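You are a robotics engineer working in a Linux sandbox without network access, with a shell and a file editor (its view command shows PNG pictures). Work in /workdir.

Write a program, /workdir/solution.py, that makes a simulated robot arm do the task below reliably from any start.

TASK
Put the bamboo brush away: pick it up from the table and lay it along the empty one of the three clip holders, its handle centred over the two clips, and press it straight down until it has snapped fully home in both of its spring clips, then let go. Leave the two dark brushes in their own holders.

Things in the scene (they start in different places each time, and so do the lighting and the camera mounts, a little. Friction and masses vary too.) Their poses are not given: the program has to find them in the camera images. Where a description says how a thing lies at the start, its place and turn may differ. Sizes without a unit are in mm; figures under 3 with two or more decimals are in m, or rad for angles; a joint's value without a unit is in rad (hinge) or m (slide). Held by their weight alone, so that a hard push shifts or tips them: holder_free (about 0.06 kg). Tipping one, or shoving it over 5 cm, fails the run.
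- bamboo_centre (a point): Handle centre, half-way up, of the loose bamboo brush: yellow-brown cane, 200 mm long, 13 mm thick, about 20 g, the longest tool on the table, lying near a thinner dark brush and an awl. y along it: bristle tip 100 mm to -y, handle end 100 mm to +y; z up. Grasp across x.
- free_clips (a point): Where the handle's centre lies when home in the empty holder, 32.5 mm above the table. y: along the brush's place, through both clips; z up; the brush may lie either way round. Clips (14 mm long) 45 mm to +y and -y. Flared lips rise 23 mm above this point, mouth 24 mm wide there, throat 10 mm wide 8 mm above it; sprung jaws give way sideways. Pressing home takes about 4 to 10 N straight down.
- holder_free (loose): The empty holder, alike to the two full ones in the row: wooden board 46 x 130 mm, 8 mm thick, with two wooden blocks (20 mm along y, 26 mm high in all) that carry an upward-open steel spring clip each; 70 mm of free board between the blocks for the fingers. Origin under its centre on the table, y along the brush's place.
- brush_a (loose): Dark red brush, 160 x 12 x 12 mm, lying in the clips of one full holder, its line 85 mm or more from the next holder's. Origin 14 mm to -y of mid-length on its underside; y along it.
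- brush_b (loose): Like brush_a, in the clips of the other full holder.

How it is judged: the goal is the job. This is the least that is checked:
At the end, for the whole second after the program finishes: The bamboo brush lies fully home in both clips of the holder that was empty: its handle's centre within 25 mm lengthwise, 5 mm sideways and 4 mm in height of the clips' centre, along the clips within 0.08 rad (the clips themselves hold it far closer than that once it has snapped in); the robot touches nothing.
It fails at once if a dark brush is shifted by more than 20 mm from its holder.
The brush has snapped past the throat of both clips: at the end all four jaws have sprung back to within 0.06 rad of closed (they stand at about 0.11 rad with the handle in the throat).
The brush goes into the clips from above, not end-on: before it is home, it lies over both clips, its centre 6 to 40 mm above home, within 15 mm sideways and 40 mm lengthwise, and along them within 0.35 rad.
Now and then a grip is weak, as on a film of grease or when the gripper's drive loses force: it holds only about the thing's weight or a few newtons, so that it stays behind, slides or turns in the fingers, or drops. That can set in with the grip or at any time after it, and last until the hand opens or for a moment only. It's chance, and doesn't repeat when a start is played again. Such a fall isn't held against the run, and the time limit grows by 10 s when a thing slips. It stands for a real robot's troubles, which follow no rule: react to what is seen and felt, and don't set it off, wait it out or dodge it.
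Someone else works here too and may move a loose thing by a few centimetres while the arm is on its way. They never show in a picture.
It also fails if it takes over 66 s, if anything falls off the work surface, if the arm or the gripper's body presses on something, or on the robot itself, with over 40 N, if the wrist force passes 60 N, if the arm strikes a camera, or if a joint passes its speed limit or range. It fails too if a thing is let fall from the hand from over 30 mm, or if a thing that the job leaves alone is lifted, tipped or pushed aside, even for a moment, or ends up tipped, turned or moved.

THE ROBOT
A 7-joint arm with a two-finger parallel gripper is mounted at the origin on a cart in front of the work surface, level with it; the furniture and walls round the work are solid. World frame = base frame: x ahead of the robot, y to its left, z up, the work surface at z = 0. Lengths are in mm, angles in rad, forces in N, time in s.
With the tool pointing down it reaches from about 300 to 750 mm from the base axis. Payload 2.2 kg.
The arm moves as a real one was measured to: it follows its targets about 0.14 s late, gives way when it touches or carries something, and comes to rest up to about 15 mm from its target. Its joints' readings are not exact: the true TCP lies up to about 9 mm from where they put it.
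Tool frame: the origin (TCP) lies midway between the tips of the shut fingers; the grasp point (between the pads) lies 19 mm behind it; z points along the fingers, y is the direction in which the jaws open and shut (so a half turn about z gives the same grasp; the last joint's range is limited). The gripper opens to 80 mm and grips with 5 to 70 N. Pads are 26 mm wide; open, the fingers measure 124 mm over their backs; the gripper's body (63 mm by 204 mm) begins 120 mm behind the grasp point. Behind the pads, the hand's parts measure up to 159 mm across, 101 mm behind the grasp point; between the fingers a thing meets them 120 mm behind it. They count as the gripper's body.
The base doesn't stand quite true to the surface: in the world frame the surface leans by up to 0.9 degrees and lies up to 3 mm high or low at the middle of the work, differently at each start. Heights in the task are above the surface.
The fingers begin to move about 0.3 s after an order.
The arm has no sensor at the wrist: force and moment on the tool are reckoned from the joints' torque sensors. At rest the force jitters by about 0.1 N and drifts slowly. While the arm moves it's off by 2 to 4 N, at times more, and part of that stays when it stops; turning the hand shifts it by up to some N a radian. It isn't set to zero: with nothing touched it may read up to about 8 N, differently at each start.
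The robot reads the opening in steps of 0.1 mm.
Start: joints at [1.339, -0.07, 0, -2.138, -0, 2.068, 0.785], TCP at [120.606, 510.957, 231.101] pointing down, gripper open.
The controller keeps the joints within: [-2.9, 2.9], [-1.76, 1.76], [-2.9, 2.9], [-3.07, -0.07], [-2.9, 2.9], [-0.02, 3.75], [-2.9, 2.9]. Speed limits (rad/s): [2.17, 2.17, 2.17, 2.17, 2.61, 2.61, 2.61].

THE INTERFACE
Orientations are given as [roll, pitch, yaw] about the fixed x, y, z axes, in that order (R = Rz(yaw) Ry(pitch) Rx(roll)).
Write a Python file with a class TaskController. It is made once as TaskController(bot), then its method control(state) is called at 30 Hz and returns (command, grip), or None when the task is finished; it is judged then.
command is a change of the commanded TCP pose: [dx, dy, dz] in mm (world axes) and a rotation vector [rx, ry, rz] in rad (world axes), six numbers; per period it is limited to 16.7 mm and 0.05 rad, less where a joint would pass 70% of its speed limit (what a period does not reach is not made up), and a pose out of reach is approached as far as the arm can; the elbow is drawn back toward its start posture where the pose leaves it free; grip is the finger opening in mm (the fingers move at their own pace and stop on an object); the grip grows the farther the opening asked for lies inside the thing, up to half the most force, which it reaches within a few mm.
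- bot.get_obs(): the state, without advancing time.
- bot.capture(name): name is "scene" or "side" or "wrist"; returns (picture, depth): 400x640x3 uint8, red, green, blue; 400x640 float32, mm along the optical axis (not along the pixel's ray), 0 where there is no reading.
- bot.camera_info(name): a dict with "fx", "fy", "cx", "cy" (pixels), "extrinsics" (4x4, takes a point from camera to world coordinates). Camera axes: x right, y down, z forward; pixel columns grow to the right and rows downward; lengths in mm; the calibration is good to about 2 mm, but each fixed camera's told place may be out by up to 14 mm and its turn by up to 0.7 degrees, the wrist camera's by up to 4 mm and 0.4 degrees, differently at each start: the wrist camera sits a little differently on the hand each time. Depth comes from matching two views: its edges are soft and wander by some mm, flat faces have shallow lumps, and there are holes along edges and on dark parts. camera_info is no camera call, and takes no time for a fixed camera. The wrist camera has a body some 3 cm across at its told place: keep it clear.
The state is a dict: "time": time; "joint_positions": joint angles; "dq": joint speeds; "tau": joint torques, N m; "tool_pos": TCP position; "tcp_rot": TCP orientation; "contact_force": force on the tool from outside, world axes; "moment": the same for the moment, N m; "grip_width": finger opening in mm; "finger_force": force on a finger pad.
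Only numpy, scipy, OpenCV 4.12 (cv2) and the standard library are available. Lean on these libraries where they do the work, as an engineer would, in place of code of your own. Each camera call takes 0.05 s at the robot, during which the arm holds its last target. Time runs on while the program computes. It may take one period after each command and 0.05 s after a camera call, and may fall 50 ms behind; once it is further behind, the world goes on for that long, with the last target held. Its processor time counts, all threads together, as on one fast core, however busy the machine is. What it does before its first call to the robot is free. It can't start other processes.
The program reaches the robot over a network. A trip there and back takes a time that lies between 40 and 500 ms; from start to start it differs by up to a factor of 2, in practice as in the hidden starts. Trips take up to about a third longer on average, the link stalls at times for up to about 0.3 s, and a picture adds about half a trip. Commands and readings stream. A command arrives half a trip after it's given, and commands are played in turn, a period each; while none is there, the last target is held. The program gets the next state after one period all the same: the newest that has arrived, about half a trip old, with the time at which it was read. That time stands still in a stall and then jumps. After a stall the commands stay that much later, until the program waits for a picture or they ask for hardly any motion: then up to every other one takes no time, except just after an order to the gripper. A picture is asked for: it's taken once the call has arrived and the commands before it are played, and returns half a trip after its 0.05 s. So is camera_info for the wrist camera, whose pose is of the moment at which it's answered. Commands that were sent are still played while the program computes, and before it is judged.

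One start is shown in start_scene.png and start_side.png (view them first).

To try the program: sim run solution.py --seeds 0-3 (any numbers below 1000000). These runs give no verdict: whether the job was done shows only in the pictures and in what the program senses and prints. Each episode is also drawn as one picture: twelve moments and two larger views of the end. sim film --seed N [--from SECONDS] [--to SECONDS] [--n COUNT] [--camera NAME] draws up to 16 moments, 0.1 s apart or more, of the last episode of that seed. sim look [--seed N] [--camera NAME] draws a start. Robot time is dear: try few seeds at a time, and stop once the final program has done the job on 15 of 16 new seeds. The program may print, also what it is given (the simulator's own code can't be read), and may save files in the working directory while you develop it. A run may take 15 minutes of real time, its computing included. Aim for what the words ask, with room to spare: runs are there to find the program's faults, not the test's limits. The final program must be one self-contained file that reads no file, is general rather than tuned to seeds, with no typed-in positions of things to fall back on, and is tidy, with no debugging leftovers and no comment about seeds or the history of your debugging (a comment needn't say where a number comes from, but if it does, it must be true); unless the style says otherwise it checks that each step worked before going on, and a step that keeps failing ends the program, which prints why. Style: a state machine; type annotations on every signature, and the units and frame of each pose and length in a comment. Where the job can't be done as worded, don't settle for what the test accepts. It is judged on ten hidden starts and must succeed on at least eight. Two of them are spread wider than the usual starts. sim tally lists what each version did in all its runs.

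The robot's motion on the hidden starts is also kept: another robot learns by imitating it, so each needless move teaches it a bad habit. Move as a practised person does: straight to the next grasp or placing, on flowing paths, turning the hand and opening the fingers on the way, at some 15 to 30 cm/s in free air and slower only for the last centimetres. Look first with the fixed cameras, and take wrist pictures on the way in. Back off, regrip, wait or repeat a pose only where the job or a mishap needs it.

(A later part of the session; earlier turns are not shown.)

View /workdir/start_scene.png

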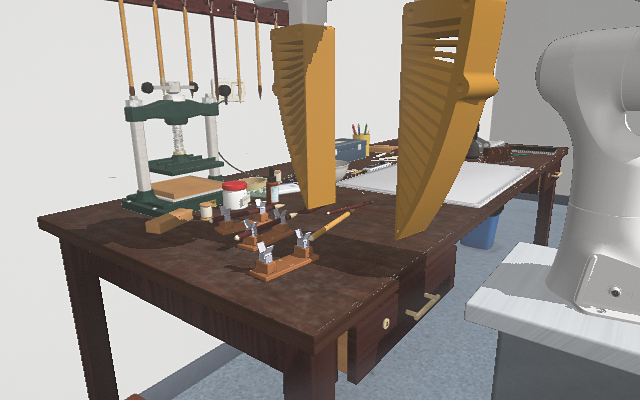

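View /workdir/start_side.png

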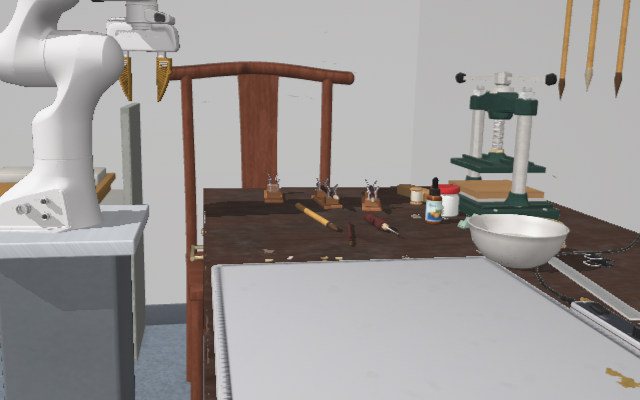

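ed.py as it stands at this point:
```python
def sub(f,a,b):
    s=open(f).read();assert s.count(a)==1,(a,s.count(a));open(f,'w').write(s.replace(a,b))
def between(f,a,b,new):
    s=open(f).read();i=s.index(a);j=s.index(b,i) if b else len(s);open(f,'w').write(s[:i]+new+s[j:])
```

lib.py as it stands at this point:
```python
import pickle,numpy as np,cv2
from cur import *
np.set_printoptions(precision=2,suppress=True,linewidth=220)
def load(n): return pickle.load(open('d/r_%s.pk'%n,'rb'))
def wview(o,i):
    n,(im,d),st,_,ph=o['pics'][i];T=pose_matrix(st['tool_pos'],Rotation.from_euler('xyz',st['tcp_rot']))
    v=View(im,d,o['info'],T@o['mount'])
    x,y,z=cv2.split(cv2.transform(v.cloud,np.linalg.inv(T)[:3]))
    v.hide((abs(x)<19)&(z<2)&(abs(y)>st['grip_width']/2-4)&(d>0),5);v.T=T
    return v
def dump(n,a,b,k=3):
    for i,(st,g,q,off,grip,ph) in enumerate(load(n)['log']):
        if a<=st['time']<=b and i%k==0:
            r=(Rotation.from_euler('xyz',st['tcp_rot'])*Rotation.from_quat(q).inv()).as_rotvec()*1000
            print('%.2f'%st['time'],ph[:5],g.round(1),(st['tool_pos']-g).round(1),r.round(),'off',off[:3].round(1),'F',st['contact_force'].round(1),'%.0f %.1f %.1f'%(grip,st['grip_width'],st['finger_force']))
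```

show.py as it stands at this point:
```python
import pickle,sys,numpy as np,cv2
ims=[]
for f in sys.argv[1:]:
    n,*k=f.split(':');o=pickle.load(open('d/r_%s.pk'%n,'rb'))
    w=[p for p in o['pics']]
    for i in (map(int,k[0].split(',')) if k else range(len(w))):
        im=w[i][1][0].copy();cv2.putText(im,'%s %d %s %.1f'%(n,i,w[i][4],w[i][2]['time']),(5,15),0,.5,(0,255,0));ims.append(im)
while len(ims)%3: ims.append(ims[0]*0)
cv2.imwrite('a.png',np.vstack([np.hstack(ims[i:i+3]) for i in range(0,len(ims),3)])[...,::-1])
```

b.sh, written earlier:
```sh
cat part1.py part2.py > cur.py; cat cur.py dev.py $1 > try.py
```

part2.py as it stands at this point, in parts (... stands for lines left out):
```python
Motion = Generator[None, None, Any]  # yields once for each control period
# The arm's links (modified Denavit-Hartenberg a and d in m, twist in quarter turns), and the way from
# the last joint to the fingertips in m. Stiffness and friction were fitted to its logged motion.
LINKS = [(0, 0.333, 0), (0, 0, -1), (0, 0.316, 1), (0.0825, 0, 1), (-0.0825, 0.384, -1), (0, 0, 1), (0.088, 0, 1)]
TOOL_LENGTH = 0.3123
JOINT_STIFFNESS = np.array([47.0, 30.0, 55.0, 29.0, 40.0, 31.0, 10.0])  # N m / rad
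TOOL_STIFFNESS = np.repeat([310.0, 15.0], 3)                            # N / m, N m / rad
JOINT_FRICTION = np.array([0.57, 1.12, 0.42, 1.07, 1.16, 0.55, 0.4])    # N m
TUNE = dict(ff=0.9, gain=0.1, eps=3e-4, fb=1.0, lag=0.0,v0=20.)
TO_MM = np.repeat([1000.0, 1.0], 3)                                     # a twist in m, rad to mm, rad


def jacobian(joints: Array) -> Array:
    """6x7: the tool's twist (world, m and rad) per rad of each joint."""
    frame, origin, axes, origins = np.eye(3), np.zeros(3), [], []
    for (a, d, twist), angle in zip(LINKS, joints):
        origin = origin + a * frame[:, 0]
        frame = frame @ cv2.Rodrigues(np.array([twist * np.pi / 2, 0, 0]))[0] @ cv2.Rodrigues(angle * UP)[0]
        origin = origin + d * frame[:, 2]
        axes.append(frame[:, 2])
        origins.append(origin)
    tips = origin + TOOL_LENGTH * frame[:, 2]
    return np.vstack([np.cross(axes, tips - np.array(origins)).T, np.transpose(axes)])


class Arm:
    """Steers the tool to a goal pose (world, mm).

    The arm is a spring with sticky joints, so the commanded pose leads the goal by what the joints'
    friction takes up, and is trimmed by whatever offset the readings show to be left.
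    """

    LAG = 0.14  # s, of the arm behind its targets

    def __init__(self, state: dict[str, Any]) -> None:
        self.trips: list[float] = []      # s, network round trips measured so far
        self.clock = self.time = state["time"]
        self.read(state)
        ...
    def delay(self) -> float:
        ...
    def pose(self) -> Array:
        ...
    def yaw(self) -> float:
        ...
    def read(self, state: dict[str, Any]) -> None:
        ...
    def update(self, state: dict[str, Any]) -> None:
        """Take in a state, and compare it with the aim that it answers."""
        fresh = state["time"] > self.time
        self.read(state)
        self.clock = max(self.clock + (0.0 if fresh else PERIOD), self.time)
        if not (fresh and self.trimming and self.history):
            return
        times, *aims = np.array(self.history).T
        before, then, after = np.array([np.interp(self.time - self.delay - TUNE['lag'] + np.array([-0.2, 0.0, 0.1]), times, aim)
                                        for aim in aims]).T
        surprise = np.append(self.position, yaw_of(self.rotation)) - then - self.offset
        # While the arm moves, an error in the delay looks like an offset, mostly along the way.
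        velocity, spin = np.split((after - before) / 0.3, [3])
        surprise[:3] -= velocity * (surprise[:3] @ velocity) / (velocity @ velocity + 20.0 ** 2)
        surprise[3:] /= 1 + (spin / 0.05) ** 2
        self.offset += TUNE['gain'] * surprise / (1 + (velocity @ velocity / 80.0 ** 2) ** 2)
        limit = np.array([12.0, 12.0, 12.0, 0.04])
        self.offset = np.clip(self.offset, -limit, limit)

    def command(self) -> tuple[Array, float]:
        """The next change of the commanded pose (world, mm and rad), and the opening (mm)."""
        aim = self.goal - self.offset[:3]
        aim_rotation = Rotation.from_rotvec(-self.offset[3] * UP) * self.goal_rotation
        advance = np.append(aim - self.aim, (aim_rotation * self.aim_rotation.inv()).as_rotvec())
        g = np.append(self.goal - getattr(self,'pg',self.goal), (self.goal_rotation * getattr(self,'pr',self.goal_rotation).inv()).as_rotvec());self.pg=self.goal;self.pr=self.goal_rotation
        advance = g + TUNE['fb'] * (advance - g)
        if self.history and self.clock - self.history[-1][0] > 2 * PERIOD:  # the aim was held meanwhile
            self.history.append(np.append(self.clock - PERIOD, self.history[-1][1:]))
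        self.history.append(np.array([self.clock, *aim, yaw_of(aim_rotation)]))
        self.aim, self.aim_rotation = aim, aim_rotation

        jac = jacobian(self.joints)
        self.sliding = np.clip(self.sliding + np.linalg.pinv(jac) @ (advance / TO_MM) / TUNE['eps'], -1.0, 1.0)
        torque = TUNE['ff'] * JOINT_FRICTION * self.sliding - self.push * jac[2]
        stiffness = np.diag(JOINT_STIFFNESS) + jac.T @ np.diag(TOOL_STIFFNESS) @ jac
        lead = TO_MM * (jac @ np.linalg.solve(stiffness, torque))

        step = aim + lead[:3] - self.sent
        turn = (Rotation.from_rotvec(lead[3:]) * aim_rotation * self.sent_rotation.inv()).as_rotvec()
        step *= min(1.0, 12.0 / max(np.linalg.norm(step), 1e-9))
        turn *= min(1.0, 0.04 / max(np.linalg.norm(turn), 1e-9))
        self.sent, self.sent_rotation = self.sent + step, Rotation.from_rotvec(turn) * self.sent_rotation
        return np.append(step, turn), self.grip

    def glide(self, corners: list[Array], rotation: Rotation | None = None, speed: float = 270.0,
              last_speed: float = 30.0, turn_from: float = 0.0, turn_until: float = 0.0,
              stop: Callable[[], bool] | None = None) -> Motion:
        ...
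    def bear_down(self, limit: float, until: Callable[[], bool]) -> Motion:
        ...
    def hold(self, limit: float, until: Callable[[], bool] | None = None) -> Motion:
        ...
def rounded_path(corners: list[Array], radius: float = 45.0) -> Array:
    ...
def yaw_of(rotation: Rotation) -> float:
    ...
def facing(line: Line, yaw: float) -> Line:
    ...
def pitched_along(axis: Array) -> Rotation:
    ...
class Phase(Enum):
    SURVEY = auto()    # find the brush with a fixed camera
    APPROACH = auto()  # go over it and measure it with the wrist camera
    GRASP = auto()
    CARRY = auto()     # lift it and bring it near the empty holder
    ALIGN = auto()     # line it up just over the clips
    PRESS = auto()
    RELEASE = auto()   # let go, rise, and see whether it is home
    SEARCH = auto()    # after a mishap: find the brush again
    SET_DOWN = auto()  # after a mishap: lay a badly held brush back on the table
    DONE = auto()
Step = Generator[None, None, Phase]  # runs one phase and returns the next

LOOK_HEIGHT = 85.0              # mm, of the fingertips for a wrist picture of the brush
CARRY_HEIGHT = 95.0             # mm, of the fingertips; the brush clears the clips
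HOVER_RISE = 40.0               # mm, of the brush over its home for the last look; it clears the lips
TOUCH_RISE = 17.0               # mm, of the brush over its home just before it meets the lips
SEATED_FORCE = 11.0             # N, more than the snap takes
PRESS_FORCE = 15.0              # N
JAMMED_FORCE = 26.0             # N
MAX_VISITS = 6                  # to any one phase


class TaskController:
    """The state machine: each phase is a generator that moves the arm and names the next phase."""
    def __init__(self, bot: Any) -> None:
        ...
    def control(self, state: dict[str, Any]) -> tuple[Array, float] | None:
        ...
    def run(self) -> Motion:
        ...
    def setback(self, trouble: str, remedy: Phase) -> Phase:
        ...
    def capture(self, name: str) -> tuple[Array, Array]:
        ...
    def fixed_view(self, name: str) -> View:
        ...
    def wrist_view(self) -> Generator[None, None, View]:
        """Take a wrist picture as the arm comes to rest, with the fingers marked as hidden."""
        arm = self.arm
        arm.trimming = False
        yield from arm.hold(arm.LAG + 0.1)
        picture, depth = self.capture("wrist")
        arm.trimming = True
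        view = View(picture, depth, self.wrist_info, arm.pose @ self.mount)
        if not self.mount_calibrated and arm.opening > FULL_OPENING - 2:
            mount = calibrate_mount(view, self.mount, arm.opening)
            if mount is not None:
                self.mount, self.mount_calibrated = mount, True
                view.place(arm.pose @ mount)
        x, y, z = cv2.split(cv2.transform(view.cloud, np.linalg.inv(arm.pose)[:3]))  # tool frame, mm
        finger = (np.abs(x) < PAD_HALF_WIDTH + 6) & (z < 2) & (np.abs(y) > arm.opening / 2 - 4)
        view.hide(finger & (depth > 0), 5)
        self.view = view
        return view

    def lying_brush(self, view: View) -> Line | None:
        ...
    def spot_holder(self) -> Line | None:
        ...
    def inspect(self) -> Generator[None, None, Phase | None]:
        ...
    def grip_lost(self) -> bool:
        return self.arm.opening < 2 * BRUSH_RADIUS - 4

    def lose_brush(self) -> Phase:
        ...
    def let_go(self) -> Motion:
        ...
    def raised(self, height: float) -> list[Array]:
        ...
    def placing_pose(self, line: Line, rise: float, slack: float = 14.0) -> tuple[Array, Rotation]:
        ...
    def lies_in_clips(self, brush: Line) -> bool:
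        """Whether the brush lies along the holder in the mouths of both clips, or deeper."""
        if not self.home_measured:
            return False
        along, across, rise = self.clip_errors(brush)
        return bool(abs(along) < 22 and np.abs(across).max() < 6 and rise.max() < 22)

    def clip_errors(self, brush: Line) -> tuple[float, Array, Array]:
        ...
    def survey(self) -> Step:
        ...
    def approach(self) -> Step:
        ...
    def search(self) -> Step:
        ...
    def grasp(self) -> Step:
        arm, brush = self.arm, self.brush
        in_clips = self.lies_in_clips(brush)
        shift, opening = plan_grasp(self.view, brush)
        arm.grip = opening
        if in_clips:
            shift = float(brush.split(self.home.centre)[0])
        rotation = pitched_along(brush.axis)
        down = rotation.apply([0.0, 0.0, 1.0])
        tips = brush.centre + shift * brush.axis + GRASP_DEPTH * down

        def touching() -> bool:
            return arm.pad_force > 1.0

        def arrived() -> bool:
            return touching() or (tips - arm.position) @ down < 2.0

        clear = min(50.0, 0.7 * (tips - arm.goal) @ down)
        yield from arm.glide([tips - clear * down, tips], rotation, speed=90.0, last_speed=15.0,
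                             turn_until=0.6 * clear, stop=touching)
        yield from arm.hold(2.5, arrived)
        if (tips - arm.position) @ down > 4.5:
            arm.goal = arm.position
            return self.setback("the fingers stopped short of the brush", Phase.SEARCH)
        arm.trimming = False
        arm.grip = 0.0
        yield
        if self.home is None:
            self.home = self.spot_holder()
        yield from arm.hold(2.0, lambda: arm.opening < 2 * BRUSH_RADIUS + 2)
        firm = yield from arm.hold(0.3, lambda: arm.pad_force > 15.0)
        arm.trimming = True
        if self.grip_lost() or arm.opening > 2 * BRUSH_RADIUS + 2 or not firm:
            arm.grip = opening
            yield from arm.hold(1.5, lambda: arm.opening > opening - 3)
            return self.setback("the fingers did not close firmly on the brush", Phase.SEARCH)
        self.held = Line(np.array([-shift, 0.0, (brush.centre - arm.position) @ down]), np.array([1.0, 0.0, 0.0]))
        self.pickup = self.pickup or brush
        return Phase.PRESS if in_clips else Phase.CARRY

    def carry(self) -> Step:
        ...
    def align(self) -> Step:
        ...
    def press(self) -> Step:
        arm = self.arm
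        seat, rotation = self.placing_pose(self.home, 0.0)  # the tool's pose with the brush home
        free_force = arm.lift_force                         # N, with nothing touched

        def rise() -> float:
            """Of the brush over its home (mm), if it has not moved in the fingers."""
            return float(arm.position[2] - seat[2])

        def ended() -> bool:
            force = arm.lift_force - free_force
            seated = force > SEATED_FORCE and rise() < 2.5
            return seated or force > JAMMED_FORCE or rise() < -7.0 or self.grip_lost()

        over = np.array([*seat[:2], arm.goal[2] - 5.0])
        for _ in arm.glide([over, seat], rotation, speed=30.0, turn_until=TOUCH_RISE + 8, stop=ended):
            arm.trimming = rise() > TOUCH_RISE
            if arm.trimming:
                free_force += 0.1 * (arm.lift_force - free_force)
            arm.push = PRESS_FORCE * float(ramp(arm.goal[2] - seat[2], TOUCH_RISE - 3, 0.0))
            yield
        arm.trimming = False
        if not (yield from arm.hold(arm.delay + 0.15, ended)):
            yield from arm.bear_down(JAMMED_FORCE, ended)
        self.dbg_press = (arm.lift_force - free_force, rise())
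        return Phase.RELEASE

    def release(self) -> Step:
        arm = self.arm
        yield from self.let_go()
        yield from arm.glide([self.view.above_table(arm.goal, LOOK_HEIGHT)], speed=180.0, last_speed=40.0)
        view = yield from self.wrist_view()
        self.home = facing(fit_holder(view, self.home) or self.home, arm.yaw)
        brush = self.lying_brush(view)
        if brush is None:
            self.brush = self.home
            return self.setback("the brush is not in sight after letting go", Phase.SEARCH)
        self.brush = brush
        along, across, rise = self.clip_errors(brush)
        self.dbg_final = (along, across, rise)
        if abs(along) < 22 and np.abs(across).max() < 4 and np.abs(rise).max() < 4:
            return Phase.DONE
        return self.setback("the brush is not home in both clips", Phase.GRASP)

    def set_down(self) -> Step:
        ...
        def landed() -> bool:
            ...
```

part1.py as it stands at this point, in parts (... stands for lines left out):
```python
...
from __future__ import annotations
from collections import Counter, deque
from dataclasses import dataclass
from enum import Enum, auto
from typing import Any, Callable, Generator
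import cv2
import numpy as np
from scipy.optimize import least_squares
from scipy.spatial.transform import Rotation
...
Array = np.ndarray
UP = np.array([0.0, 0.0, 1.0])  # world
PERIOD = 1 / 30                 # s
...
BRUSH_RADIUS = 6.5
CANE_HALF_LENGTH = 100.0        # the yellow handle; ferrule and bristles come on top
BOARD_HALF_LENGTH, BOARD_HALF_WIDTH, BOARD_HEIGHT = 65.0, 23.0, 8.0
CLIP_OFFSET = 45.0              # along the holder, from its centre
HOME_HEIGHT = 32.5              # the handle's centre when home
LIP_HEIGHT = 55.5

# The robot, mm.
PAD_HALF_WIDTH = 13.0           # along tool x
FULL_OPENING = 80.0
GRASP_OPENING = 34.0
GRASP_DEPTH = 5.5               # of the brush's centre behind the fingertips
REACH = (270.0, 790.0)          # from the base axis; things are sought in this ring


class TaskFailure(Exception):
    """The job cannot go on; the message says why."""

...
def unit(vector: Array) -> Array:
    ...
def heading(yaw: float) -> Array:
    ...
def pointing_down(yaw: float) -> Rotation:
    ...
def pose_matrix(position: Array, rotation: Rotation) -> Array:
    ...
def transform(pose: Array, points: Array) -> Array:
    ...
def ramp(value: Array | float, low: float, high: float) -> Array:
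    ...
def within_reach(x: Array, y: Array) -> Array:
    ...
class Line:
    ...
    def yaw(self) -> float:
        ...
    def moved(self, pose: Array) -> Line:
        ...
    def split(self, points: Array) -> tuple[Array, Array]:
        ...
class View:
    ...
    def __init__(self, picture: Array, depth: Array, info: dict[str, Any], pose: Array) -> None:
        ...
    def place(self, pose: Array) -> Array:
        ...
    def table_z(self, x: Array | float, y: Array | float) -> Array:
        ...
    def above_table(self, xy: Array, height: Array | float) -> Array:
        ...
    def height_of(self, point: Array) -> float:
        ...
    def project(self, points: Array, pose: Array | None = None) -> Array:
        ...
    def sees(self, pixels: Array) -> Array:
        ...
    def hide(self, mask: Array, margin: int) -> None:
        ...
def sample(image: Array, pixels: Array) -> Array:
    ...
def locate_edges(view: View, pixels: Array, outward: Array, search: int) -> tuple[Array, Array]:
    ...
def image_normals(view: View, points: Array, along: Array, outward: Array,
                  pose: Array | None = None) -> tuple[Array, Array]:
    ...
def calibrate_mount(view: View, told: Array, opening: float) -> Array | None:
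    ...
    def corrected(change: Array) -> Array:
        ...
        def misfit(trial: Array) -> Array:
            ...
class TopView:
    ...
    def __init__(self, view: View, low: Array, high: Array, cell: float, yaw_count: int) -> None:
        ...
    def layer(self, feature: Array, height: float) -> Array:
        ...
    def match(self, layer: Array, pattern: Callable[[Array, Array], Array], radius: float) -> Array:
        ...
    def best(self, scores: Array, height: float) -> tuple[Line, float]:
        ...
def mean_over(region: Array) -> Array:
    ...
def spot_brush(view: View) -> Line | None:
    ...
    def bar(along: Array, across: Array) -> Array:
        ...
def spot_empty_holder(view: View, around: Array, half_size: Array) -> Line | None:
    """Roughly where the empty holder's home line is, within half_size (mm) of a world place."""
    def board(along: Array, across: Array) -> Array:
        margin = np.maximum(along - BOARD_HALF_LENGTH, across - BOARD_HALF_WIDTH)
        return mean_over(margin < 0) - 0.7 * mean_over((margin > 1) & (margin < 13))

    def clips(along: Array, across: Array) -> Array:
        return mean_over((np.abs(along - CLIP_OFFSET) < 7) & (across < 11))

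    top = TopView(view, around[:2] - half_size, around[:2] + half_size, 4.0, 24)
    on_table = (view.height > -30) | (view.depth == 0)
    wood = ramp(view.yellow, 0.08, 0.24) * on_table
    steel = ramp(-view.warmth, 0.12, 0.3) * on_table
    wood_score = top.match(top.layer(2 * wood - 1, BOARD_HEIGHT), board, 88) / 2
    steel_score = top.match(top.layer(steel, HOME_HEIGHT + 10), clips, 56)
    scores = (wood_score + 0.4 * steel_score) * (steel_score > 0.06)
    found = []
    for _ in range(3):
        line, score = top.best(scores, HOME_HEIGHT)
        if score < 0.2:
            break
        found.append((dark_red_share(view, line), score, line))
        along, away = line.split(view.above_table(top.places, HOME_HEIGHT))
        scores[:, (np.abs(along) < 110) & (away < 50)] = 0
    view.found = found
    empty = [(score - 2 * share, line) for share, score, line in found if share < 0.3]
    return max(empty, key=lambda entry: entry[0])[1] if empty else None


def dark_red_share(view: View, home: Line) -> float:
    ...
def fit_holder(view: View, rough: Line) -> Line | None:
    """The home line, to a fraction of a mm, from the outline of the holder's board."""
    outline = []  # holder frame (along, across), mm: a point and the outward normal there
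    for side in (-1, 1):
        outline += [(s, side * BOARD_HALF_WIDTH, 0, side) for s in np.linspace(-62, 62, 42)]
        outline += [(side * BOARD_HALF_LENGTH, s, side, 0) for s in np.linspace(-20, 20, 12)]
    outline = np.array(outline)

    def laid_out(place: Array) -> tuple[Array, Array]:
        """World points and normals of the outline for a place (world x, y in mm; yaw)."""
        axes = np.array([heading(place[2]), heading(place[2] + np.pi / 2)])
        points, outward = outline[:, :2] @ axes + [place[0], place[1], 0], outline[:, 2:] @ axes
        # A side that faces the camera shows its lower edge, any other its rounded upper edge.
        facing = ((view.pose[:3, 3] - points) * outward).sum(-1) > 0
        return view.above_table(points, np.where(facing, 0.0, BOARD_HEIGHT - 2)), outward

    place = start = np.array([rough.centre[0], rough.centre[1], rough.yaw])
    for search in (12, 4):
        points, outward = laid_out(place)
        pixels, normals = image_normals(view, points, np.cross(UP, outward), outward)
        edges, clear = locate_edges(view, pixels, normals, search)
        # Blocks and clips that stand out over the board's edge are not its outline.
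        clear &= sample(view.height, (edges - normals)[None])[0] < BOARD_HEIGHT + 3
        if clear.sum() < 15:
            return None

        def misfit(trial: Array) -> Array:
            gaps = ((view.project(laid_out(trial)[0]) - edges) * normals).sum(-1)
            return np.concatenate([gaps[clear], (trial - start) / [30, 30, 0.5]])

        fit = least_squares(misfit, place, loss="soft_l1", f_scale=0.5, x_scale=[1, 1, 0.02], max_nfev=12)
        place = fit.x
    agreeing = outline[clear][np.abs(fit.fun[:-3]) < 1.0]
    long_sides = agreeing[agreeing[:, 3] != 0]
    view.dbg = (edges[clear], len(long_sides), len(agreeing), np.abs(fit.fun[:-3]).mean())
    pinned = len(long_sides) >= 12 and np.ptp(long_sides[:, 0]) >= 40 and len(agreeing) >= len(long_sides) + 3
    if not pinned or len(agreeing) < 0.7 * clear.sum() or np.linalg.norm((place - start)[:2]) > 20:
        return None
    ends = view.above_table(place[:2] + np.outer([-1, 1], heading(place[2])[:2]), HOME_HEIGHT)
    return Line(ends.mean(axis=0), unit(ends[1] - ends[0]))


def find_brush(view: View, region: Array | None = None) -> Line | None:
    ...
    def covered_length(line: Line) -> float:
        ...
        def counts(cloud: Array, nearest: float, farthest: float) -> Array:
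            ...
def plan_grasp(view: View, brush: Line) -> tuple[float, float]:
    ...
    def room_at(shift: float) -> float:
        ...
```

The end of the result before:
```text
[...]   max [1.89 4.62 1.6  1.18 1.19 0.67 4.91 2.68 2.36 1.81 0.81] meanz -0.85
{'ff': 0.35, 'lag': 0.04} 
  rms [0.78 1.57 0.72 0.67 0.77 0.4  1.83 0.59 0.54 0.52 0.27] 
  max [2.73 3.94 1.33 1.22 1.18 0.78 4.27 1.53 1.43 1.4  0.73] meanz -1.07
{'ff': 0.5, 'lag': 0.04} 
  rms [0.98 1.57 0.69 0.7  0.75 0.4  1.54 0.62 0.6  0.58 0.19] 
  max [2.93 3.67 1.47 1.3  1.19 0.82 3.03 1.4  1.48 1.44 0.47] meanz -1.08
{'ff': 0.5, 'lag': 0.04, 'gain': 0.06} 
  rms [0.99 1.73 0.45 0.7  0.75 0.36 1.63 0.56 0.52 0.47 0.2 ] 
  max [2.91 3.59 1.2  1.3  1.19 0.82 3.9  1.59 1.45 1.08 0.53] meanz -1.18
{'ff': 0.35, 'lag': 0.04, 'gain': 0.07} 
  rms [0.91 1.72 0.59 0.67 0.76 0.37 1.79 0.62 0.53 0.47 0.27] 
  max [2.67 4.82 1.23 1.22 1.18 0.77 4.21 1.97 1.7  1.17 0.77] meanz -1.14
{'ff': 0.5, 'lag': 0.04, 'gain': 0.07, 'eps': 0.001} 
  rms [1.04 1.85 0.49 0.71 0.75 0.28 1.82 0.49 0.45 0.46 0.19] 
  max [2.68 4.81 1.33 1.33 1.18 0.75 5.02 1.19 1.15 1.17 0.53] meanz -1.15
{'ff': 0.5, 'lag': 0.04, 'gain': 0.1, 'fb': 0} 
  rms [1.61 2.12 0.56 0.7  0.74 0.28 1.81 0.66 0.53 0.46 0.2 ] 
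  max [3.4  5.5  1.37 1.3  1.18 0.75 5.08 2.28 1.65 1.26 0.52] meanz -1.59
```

```bash
cd /workdir; python3 - <<'E'
from ed import *
f='part2.py'
sub(f,"TUNE = dict(ff=0.9, gain=0.1, eps=3e-4, fb=1.0, lag=0.0,v0=20.)\n","")
sub(f,"TUNE['gain']","0.07");sub(f,"TUNE['eps']","1e-3");sub(f,"        torque = TUNE['ff']","        # Making up for all of the friction would set the arm hunting.\n        torque = 0.5");sub(f," - TUNE['lag']","")
between(f,"        g = np.append(self.goal - getattr","        if self.history and self.clock","")
sub(f,"LAG = 0.14  # s, of the arm behind its targets","LAG = 0.18  # s, of the arm behind its targets, settling included")
sub(f,"arm.hold(arm.LAG + 0.1)","arm.hold(arm.LAG + 0.05)")
sub(f,"return self.arm.opening < 2 * BRUSH_RADIUS - 4","return self.arm.opening < BRUSH_RADIUS")
sub(f,"arm.push = PRESS_FORCE * float(","arm.push = 0.4 * PRESS_FORCE * float(")
sub(f,'''        if not (yield from arm.hold(arm.delay + 0.15, ended)):
''','''        if not (yield from arm.bear_down(PRESS_FORCE, ended)):
''')
sub(f,"PRESS_FORCE = 15.0 ","PRESS_FORCE = 14.0 ")
sub(f,'''        return bool(abs(along) < 22 and np.abs(across).max() < 6 and rise.max() < 22)''','''        along_both = np.abs(across).max() < 6 and rise.max() < 22
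        return bool(along_both and (abs(along) < 22 or abs(along) < 60 and rise.min() < 5))''')
sub(f,'''        if abs(along) < 22 and np.abs(across).max() < 4 and np.abs(rise).max() < 4:
            return Phase.DONE
        return self.setback("the brush is not home in both clips", Phase.GRASP)
''','''        if abs(along) > 60 or np.abs(across).max() > 5 or np.abs(rise).max() > 4:
            return self.setback("the brush is not home in both clips", Phase.GRASP)
        if abs(along) > 25:
            raise TaskFailure(f"the brush has snapped in {abs(along):.0f} mm off centre")
        return Phase.DONE
''')
sub(f,'''        self.held = Line(np.array([-shift, 0.0, (brush.centre - arm.position) @ down]), np.array([1.0, 0.0, 0.0]))
''','''        # A brush that lies in the clips already is pressed where it is.
        centre = np.array([0.0 if in_clips else -shift, 0.0, (brush.centre - arm.position) @ down])
        self.held = Line(centre, np.array([1.0, 0.0, 0.0]))
''')
f='part1.py'
sub(f,"GRASP_DEPTH = 5.5","GRASP_DEPTH = 6.0")
sub(f,"np.abs(fit.fun[:-3]) < 1.0]","np.abs(fit.fun[:-3]) < 1.7]")
sub(f,"top.layer(2 * wood - 1, BOARD_HEIGHT)","top.layer(2 * wood - 1, BOARD_HEIGHT / 2)")
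E
sh b.sh; sim run try.py --seeds 5-10
```

```text
seed 5: ran (18.71 s, 0.43 s of it while the program computed)
  peaks (forces smoothed over 0.04 s; joint_speed as a share of its limit): {'wrist_N': 17.44, 'joint_speed': 0.4}
  printed:
    0.0 SURVEY w80.5 f0 | brush [ 608.  -124.     6.5] 1.833 0.000
    1.0 APPROACH w80.5 f0
    4.8 GRASP w80.0 f0 | brush [ 619.1 -142.1    7.2] 1.832 0.010 | b220.0 192.0 room 55.7 fit [] found []
    8.4 CARRY w10.5 f35 | home [588.  124.   36.2] 1.571 0.000 | held [-0.   0.  -4.6] 0.000 0.000
    10.4 ALIGN w10.5 f35 | home [586.8 110.3  36.7] 1.500 0.007 | held [-1.4  0.  -5.3] -0.000 0.022 | seen [-1.4  0.  -5.3] -0.002 0.022 | b75.0 73.0 room -1 fit [41.   52.    0.11] found [(0.0, 0.75), (0.96, 0.66)]
    12.2 PRESS w10.5 f35 | home [586.9 111.1  37. ] 1.505 0.007 | held [-1.3 -0.  -4.8] 0.000 0.014 | seen [-1.3 -0.3 -4.8] 0.001 0.014 | b75.0 74.0 room -1 fit [33.   39.    0.72] found []
    14.8 RELEASE w10.6 f35 | press 33.53 -1.53
    The brush is home in both clips (17.1 s).
    16.5 RELEASE w34.0 f0 | brush [586.2 109.9  37.1] 1.510 0.007 | home [585.6 111.   37. ] 1.486 0.007 | final -0.99 [-1.68  0.48] [0.04 0.01] | b130.0 138.0 room -1 fit [54.  61.   0.6] found []
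    /workdir/d/r_19818833.pk mount True [-1.08 -1.14 -1.46]
seed 6: ran (16.24 s, 0.52 s of it while the program computed)
  peaks (forces smoothed over 0.04 s; joint_speed as a share of its limit): {'wrist_N': 18.98, 'joint_speed': 0.3}
  printed:
    0.0 SURVEY w80.5 f0 | brush [636.   -4.    6.5] 1.440 0.000
    0.7 APPROACH w80.5 f0
    4.3 GRASP w80.0 f0 | brush [631.5 -32.9   9. ] 1.455 0.001 | b230.0 194.0 room 58.8 fit [] found []
    7.3 CARRY w10.7 f35 | home [556.   56.   42.4] 1.571 0.000 | held [-0.   0.  -5.1] 0.000 0.000
    8.8 ALIGN w10.7 f35 | home [550.1  38.7  36. ] 1.527 -0.005 | held [-2.  -0.  -5.7] 0.000 0.015 | seen [-2.  -0.9 -5.7] 0.013 0.015 | b75.0 73.0 room -1 fit [41.   54.    0.15] found [(0.0, 0.8), (0.94, 0.42), (0.0, 0.2)]
    10.4 PRESS w10.7 f35 | home [550.3  38.9  36. ] 1.523 -0.004 | held [-1.6 -0.  -5.7] 0.000 0.016 | seen [-1.6 -0.3 -5.7] 0.007 0.016 | b75.0 73.0 room -1 fit [42.   47.    0.47] found []
    12.6 RELEASE w10.7 f35 | press 23.04 -0.63
    The brush is home in both clips (14.7 s).
    14.2 RELEASE w34.0 f0 | brush [550.9  37.8  36. ] 1.540 -0.001 | home [549.7  38.8  35.8] 1.515 -0.004 | final -0.92 [-2.34 -0.07] [0.03 0.33] | b140.0 152.0 room -1 fit [58.   65.    0.36] found []
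    /workdir/d/r_19818313.pk mount True [ 1.66 -1.63  3.31]
seed 7: ran (17.51 s, 0.43 s of it while the program computed)
  peaks (forces smoothed over 0.04 s; joint_speed as a share of its limit): {'wrist_N': 15.55, 'joint_speed': 0.47}
  printed:
    0.0 SURVEY w80.5 f0 | brush [560.    0.    6.5] 1.571 0.000
    0.7 APPROACH w80.5 f0
    4.1 GRASP w80.0 f0 | brush [570.9 -32.9   8.3] 1.573 0.010 | b225.0 195.0 room 98.7 fit [] found []
    7.2 CARRY w10.7 f35 | home [724.   52.   26.5] 2.356 0.000 | held [-0.   0.  -4.5] 0.000 0.000
    9.3 ALIGN w10.7 f35 | home [716.1  21.3  37.3] 1.484 0.006 | held [-2.6  0.  -5.6] -0.000 0.008 | seen [-2.6  0.3 -5.6] -0.008 0.008 | b75.0 72.0 room -1 fit [73.   78.    0.36] found [(0.0, 0.88)]
    11.7 PRESS w10.7 f35 | home [715.   21.8  37.3] 1.477 0.005 | held [-2.9 -0.  -5.6] -0.000 0.007 | seen [-2.9 -0.1 -5.6] -0.007 0.007 | b75.0 72.0 room -1 fit [26.  31.   0.2] found []
    13.9 RELEASE w10.7 f35 | press 30.55 -0.44
    The brush is home in both clips (16.0 s).
    15.6 RELEASE w34.0 f0 | brush [712.9  22.8  37.6] 1.479 0.007 | home [713.1  22.3  37.2] 1.468 0.004 | final 0.48 [-0.25  0.77] [0.34 0.53] | b180.0 183.0 room -1 fit [57.  64.   0.4] found []
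    /workdir/d/r_19821309.pk mount True [1.19 1.   0.64]
seed 8: ran (20.15 s, 0.57 s of it while the program computed)
  peaks (forces smoothed over 0.04 s; joint_speed as a share of its limit): {'wrist_N': 18.57, 'joint_speed': 0.31}; upsets: ['bamboo was moved 16 mm at 5.1 s']
  printed:
    0.0 SURVEY w80.5 f0 | brush [ 596.  -180.     6.5] 1.178 0.000
    1.6 APPROACH w80.5 f0
    5.6 GRASP w80.0 f0 | brush [ 574.3 -200.     8. ] 1.152 0.002 | b220.0 194.0 room 64.1 fit [] found []
    9.1 CARRY w10.7 f35 | home [468.  216.   36.8] 1.702 0.000 | held [-0.   0.  -5.3] 0.000 0.000
    11.8 ALIGN w10.7 f35 | home [464.9 214.5  34. ] 1.650 -0.002 | held [-2.6  0.  -6.4] -0.000 0.020 | seen [-2.6  0.3 -6.4] -0.002 0.020 | b75.0 72.0 room -1 fit [42.   55.    0.15] found [(0.0, 0.77), (0.0, 0.22)]
    13.7 PRESS w10.7 f35 | home [464.4 215.8  34.3] 1.655 -0.001 | held [-2.4 -0.  -6.2] 0.000 0.017 | seen [-2.4 -0.2 -6.2] 0.006 0.017 | b75.0 72.0 room -1 fit [43.  49.   0.5] found []
    16.2 RELEASE w10.7 f35 | press 34.12 -0.71
    The brush is home in both clips (18.6 s).
    17.9 RELEASE w34.0 f0 | brush [465.4 214.7  34.5] 1.663 -0.002 | home [464.8 215.1  34.2] 1.644 -0.001 | final -0.45 [-1.45  0.3 ] [0.33 0.26] | b135.0 154.0 room -1 fit [60.   67.    0.36] found []
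    /workdir/d/r_19827452.pk mount True [2.   1.62 0.59]
seed 9: ran (17.13 s, 0.37 s of it while the program computed)
  peaks (forces smoothed over 0.04 s; joint_speed as a share of its limit): {'wrist_N': 16.43, 'joint_speed': 0.36}; upsets: ['bamboo was moved 22 mm at 4.2 s']
  printed:
    0.0 SURVEY w80.5 f0 | brush [676.  -76.    6.5] 1.702 0.000
    1.1 APPROACH w80.5 f0
    5.0 GRASP w80.0 f0 | brush [669.6 -95.1   7.4] 1.675 -0.002 | b225.0 192.0 room 53.2 fit [] found []
    7.8 CARRY w10.7 f35 | home [552.  200.   30.9] 1.702 0.000 | held [-0.   0.  -5.7] 0.000 0.000
    10.1 ALIGN w10.7 f35 | home [571.7 185.6  32.7] 1.650 -0.005 | held [-2.4 -0.  -6.3] 0.000 0.012 | seen [-2.4 -0.9 -6.3] 0.014 0.012 | b75.0 72.0 room -1 fit [42.   47.    0.23] found [(0.0, 0.45), (0.71, 0.38), (0.92, 0.35)]
    11.6 PRESS w10.7 f35 | home [571.6 185.3  32.8] 1.652 -0.004 | held [-2.3  0.  -6.2] -0.000 0.010 | seen [-2.3  1.1 -6.2] -0.012 0.010 | b75.0 73.0 room -1 fit [40.   46.    0.41] found []
    13.7 RELEASE w10.7 f35 | press 21.67 -0.28
    The brush is home in both clips (15.6 s).
    15.2 RELEASE w34.0 f0 | brush [572.2 184.3  33. ] 1.656 -0.002 | home [571.6 185.5  32.6] 1.645 -0.004 | final -1.32 [-1.04  0.04] [0.24 0.48] | b135.0 146.0 room -1 fit [58.   64.    0.41] found []
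    /workdir/d/r_19849726.pk mount True [ 1.32 -1.71  1.05]
seed 10: ran (17.54 s, 0.28 s of it while the program computed)
  peaks (forces smoothed over 0.04 s; joint_speed as a share of its limit): {'wrist_N': 14.93, 'joint_speed': 0.35}
  printed:
    0.0 SURVEY w80.5 f0 | brush [ 592.  -152.     6.5] 1.440 0.000
    1.2 APPROACH w80.5 f0
    5.1 GRASP w80.0 f0 | brush [ 593.9 -143.8   10.1] 1.499 0.006 | b225.0 192.0 room 44.5 fit [] found []
    8.0 CARRY w10.7 f35 | home [664. 132.  36.] 1.571 0.000 | held [-0.   0.  -7.4] 0.000 0.000
    10.1 ALIGN w10.7 f35 | home [671.9 120.6  37.8] 1.463 0.001 | held [-2.2  0.  -7.8] -0.000 0.014 | seen [-2.2  0.2 -7.8] -0.004 0.014 | b75.0 73.0 room -1 fit [42.   49.    0.09] found [(0.92, 0.72), (0.0, 0.58), (0.0, 0.22)]
    11.8 PRESS w10.7 f35 | home [671.9 121.1  37.9] 1.464 0.002 | held [-2.2 -0.  -7.6] -0.000 0.011 | seen [-2.2 -0.1 -7.6] -0.004 0.011 | b75.0 73.0 room -1 fit [30.   35.    0.16] found []
    14.0 RELEASE w10.7 f35 | press 23.64 -1.43
    The brush is home in both clips (16.1 s).
    15.6 RELEASE w34.0 f0 | brush [672.2 119.6  37.9] 1.463 0.002 | home [672.2 121.   37.9] 1.456 0.001 | final -1.4 [-0.52  0.14] [-0.06  0.05] | b165.0 165.0 room -1 fit [58.   65.    0.26] found []
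    /workdir/d/r_19847318.pk mount True [ 3.57  1.91 -2.38]
seed 5 drawn, picture: /workdir/pics/film_23_5.png
seed 6 drawn, picture: /workdir/pics/film_23_6.png
seed 7 drawn, picture: /workdir/pics/film_23_7.png
seed 8 drawn, picture: /workdir/pics/film_23_8.png
seed 9 drawn, picture: /workdir/pics/film_23_9.png
seed 10 drawn, picture: /workdir/pics/film_23_10.png
6 run
```

```bash
cd /workdir; cat > t6.py <<'E'
from lib import *
for n,t in ((19154462,3.5),(19152208,3.5),(19827452,5.1),(19849726,4.2)):
    o=load(n);L=o['log'];ts=np.array([l[0]['time'] for l in L]);p=L[np.searchsorted(ts,t)][0]['tool_pos'];g=[l[1] for l in L if l[5]=='CARRY'][0];print(p-g,np.linalg.norm(p-g))
o=load(19821309);v=wview(o,3)
m=(v.depth>0)&~v.hidden&(v.height>40)&(v.height<200);P=v.cloud[m]
for i in (1,3,4):
    v=wview(o,i);m=(v.depth>0)&~v.hidden&(v.height>60)&(v.cloud[...,0]>v.T[0,3]+25);P=v.cloud[m];print(v.T[:3,3]);
    if len(P):
        k=np.unique((P[:,:2]//25).astype(int),axis=0);print([(int(a*25),int(b*25),int(P[((P[:,:2]//25)==[a,b]).all(1),2].max())) for a,b in k])
E
python3 t6.py; python3 show.py 19821309
```

View /workdir/a.png

```text
[-111.89  118.82  109.49] 196.52953267566352
[-142.19  155.5   128.31] 246.69834285439367
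[-48.55 113.73 106.93] 163.47823410684947
[-89.32 109.44 109.47] 178.7110640184976
[558.44  -1.06  82.74]
[769.44  28.21  97.2 ]
[(875, 75, 123), (875, 100, 123), (900, 50, 133), (900, 75, 134), (900, 100, 124), (900, 125, 107), (925, 50, 133), (925, 75, 134), (925, 100, 85), (925, 125, 79)]
[718.1   20.74  71.42]
[(775, -25, 74), (800, -50, 74), (800, -25, 74), (825, -50, 74), (825, -25, 75), (850, -50, 70), (850, -25, 74)]
```

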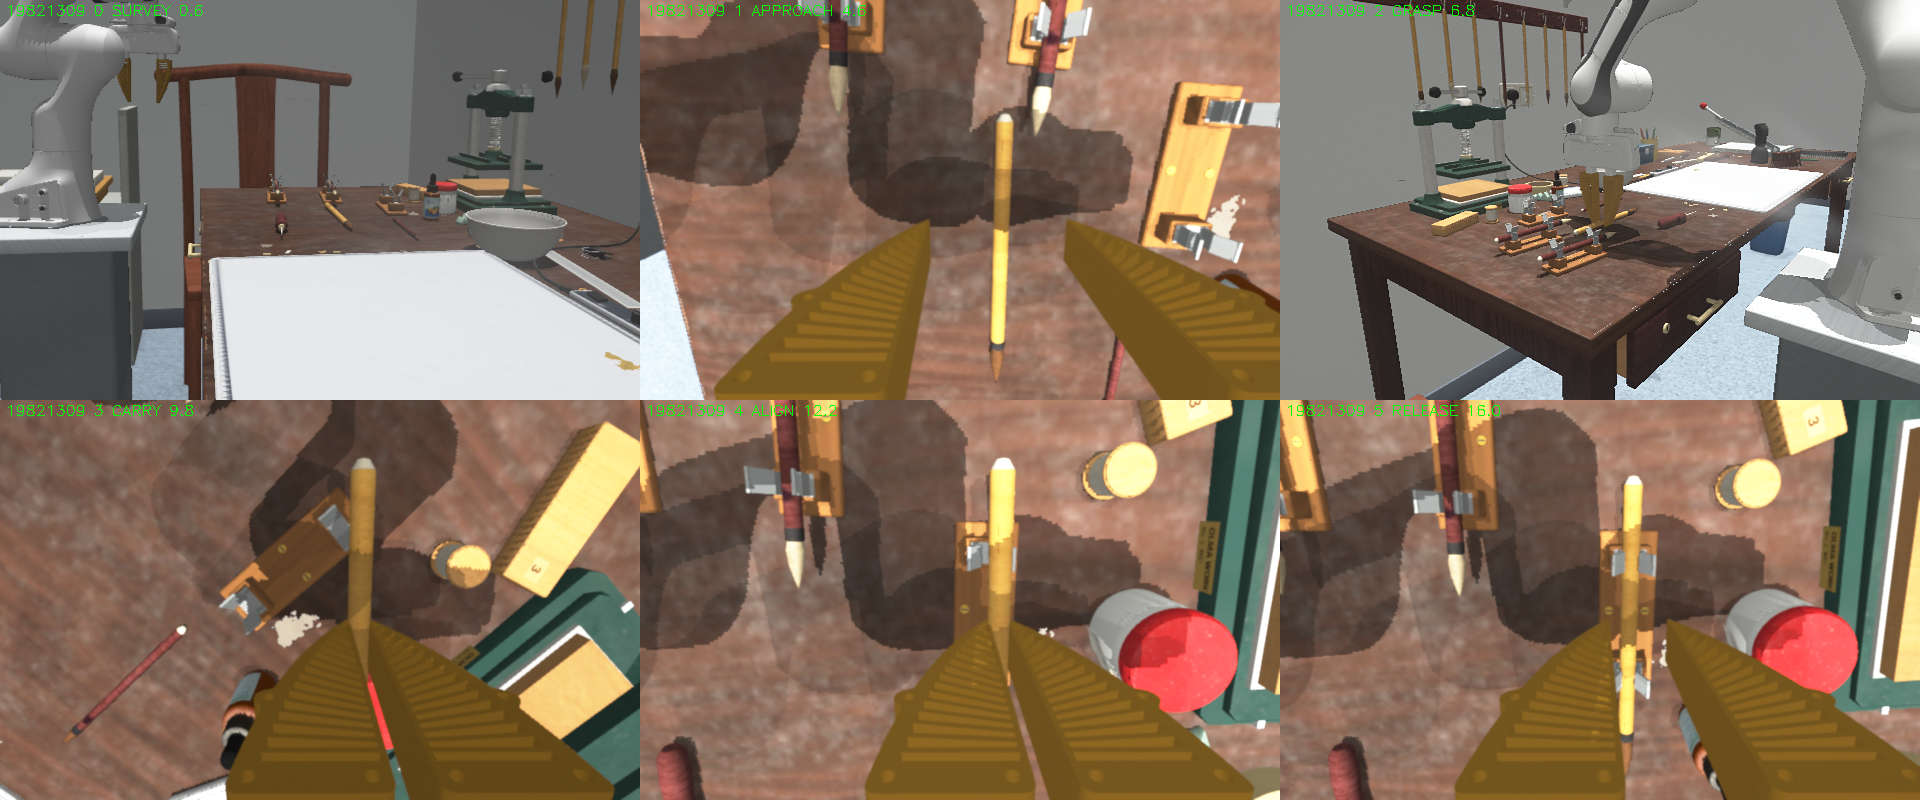

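```bash
cd /workdir; cat > t7.py <<'E'
from lib import *
import glob,time,sys
rows=[]
for f in sorted(glob.glob('d/r_*.pk')):
    n=f[4:-3]
    if int(n)<19100000: continue
    o=load(n);L=[l for l in o['log'] if l[5]=='PRESS']
    sc=[p for p in o['pics'] if p[0]=='scene']
    if not L or not sc: continue
    _,(im,d),_,ci,_=sc[0];v=View(im,d,ci,ci['extrinsics']);t=time.time()
    h=spot_empty_holder(v,np.array([540.,0]),np.array([340.,640]));t=time.time()-t
    g=L[-1][1];y=yaw_of(Rotation.from_quat(L[-1][2]))
    print(n,'%.2f'%t,h and ((h.centre-g)[:2].round(),round(h.yaw-y,2)),[(round(a,2),round(b,2)) for a,b,l in v.found])
    im=im.copy()
    for l,c in [(l,(0,0,255)) for a,b,l in v.found]+[(h,(0,255,0))]:
        a,b=v.project(np.array([l.centre-45*l.axis,l.centre+45*l.axis]));cv2.line(im,tuple(a.round().astype(int)),tuple(b.round().astype(int)),c,1)
    rows.append(cv2.resize(im[180:320,160:400],None,fx=2,fy=2))
rows=rows[-16:]
while len(rows)%4:rows.append(rows[0]*0)
cv2.imwrite('a.png',np.vstack([np.hstack(rows[i:i+4]) for i in range(0,len(rows),4)])[...,::-1])
E
python3 t7.py
```

View /workdir/a.png

```text
19147866 0.12 (array([-14.,  -5.]), 0.02) [(0.92, 0.89), (0.0, 0.88), (1.41, 0.78)]
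19152208 0.08 (array([-4., 13.]), -0.03) [(0.0, 0.95), (1.49, 0.91), (1.4, 0.7)]
19154462 0.08 (array([-14.,   9.]), -0.0) [(0.0, 0.97), (1.93, 0.93), (1.7, 0.89)]
19166960 0.14 (array([-8.,  8.]), -0.0) [(0.0, 0.99), (0.9, 0.89), (1.39, 0.85)]
19818313 0.08 (array([ 6., 15.]), 0.05) [(1.42, 0.96), (1.55, 0.96), (0.0, 0.83)]
19818833 0.08 (array([ 1., 12.]), 0.07) [(1.17, 0.97), (1.77, 0.94), (0.0, 0.91)]
19821309 0.08 (array([ 9., 27.]), 0.88) [(1.42, 0.89), (1.57, 0.8), (0.0, 0.76)]
19827452 0.08 (array([ 4., -2.]), 0.05) [(0.0, 0.92), (1.62, 0.75), (0.0, 0.74)]
19847318 0.08 (array([-8.,  9.]), 0.11) [(0.76, 0.93), (0.0, 0.88), (0.74, 0.7)]
19849726 0.08 (array([-19.,  12.]), 0.05) [(1.65, 0.95), (0.0, 0.94), (1.79, 0.89)]
```

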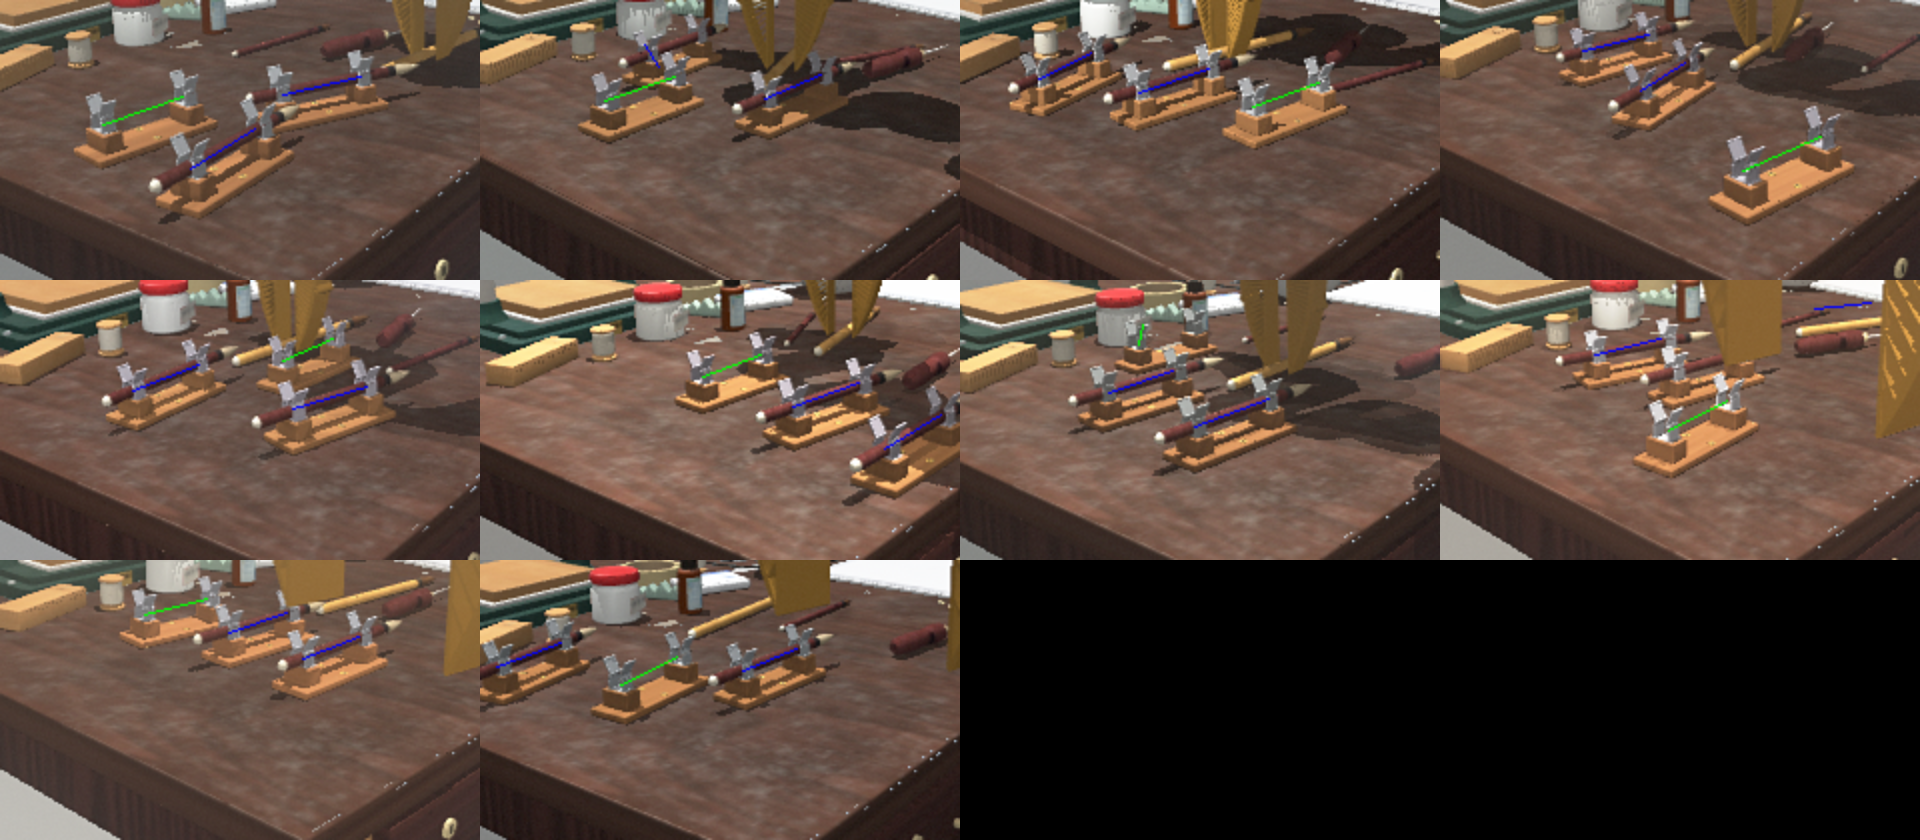

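```bash
cd /workdir; cat > t8.py <<'E'
from lib import *
import glob,time,sys,cur
rows=[]
items=[]
for f in sorted(glob.glob('d/r_*.pk')):
    n=f[4:-3]
    if int(n)<19100000: continue
    o=load(n);_,(im,d),_,ci,_=o['pics'][0];L=[l for l in o['log'] if l[5]=='CARRY']
    if L: items.append((n,im,d,ci,L[0][1],yaw_of(Rotation.from_quat(L[0][2]))))
ob=TopView.best
def best(s,a,b):
    r=ob(s,a,b);best.s=r[1];return r
TopView.best=best
for n,im,d,ci,g,y in items:
    v=View(im,d,ci,ci['extrinsics']);b=spot_brush(v)
    px=v.project(v.above_table(g+np.outer(np.linspace(-60,60,9),heading(y)),8));c=px[4].astype(int);w=np.s_[c[1]-14:c[1]+14,c[0]-25:c[0]+25]
    m=v.yellow[w]>v.yellow[w].max()*.7
    print(n,round(best.s,2),b and ((b.centre-g)[:2].round(),round(b.yaw-y,2)),'y %.2f r %.2f h %.1f'%(np.median(v.yellow[w][m]),np.median(v.red[w][m]),np.median(v.height[w][m])),im[w][m].mean(0).round())
    rows.append(cv2.resize(im[150:290,240:480],None,fx=2,fy=2))
rows=rows[-16:]
while len(rows)%4:rows.append(rows[0]*0)
cv2.imwrite('a.png',np.vstack([np.hstack(rows[i:i+4]) for i in range(0,len(rows),4)])[...,::-1])
E
python3 t8.py
```

View /workdir/a.png

```text
19147866 0.35 (array([-3., 22.]), -0.06) y 0.43 r 0.04 h 8.3 [196. 151.  88.]
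19152208 0.52 (array([13., -8.]), -0.01) y 0.40 r 0.03 h 5.4 [163. 124.  73.]
19154462 0.33 (array([-17.,  28.]), 0.05) y 0.43 r 0.05 h 7.8 [188. 145.  85.]
19166960 0.28 (array([-8.,  5.]), 0.05) y 0.42 r 0.06 h 6.3 [190. 146.  86.]
19818313 0.52 (array([ 5., 29.]), -0.01) y 0.43 r 0.03 h 10.0 [174. 133.  78.]
19818833 0.72 (array([-11.,  18.]), 0.0) y 0.43 r 0.02 h 5.7 [179. 136.  76.]
19821309 0.31 (array([-11.,  33.]), -0.0) y 0.41 r 0.06 h 7.0 [189. 147.  88.]
19827452 0.14 None y 0.41 r 0.07 h 7.2 [209. 157.  93.]
19847318 0.08 None y 0.39 r 0.11 h 9.8 [189. 144.  89.]
19849726 0.15 None y 0.40 r 0.07 h 4.6 [182. 139.  84.]
```

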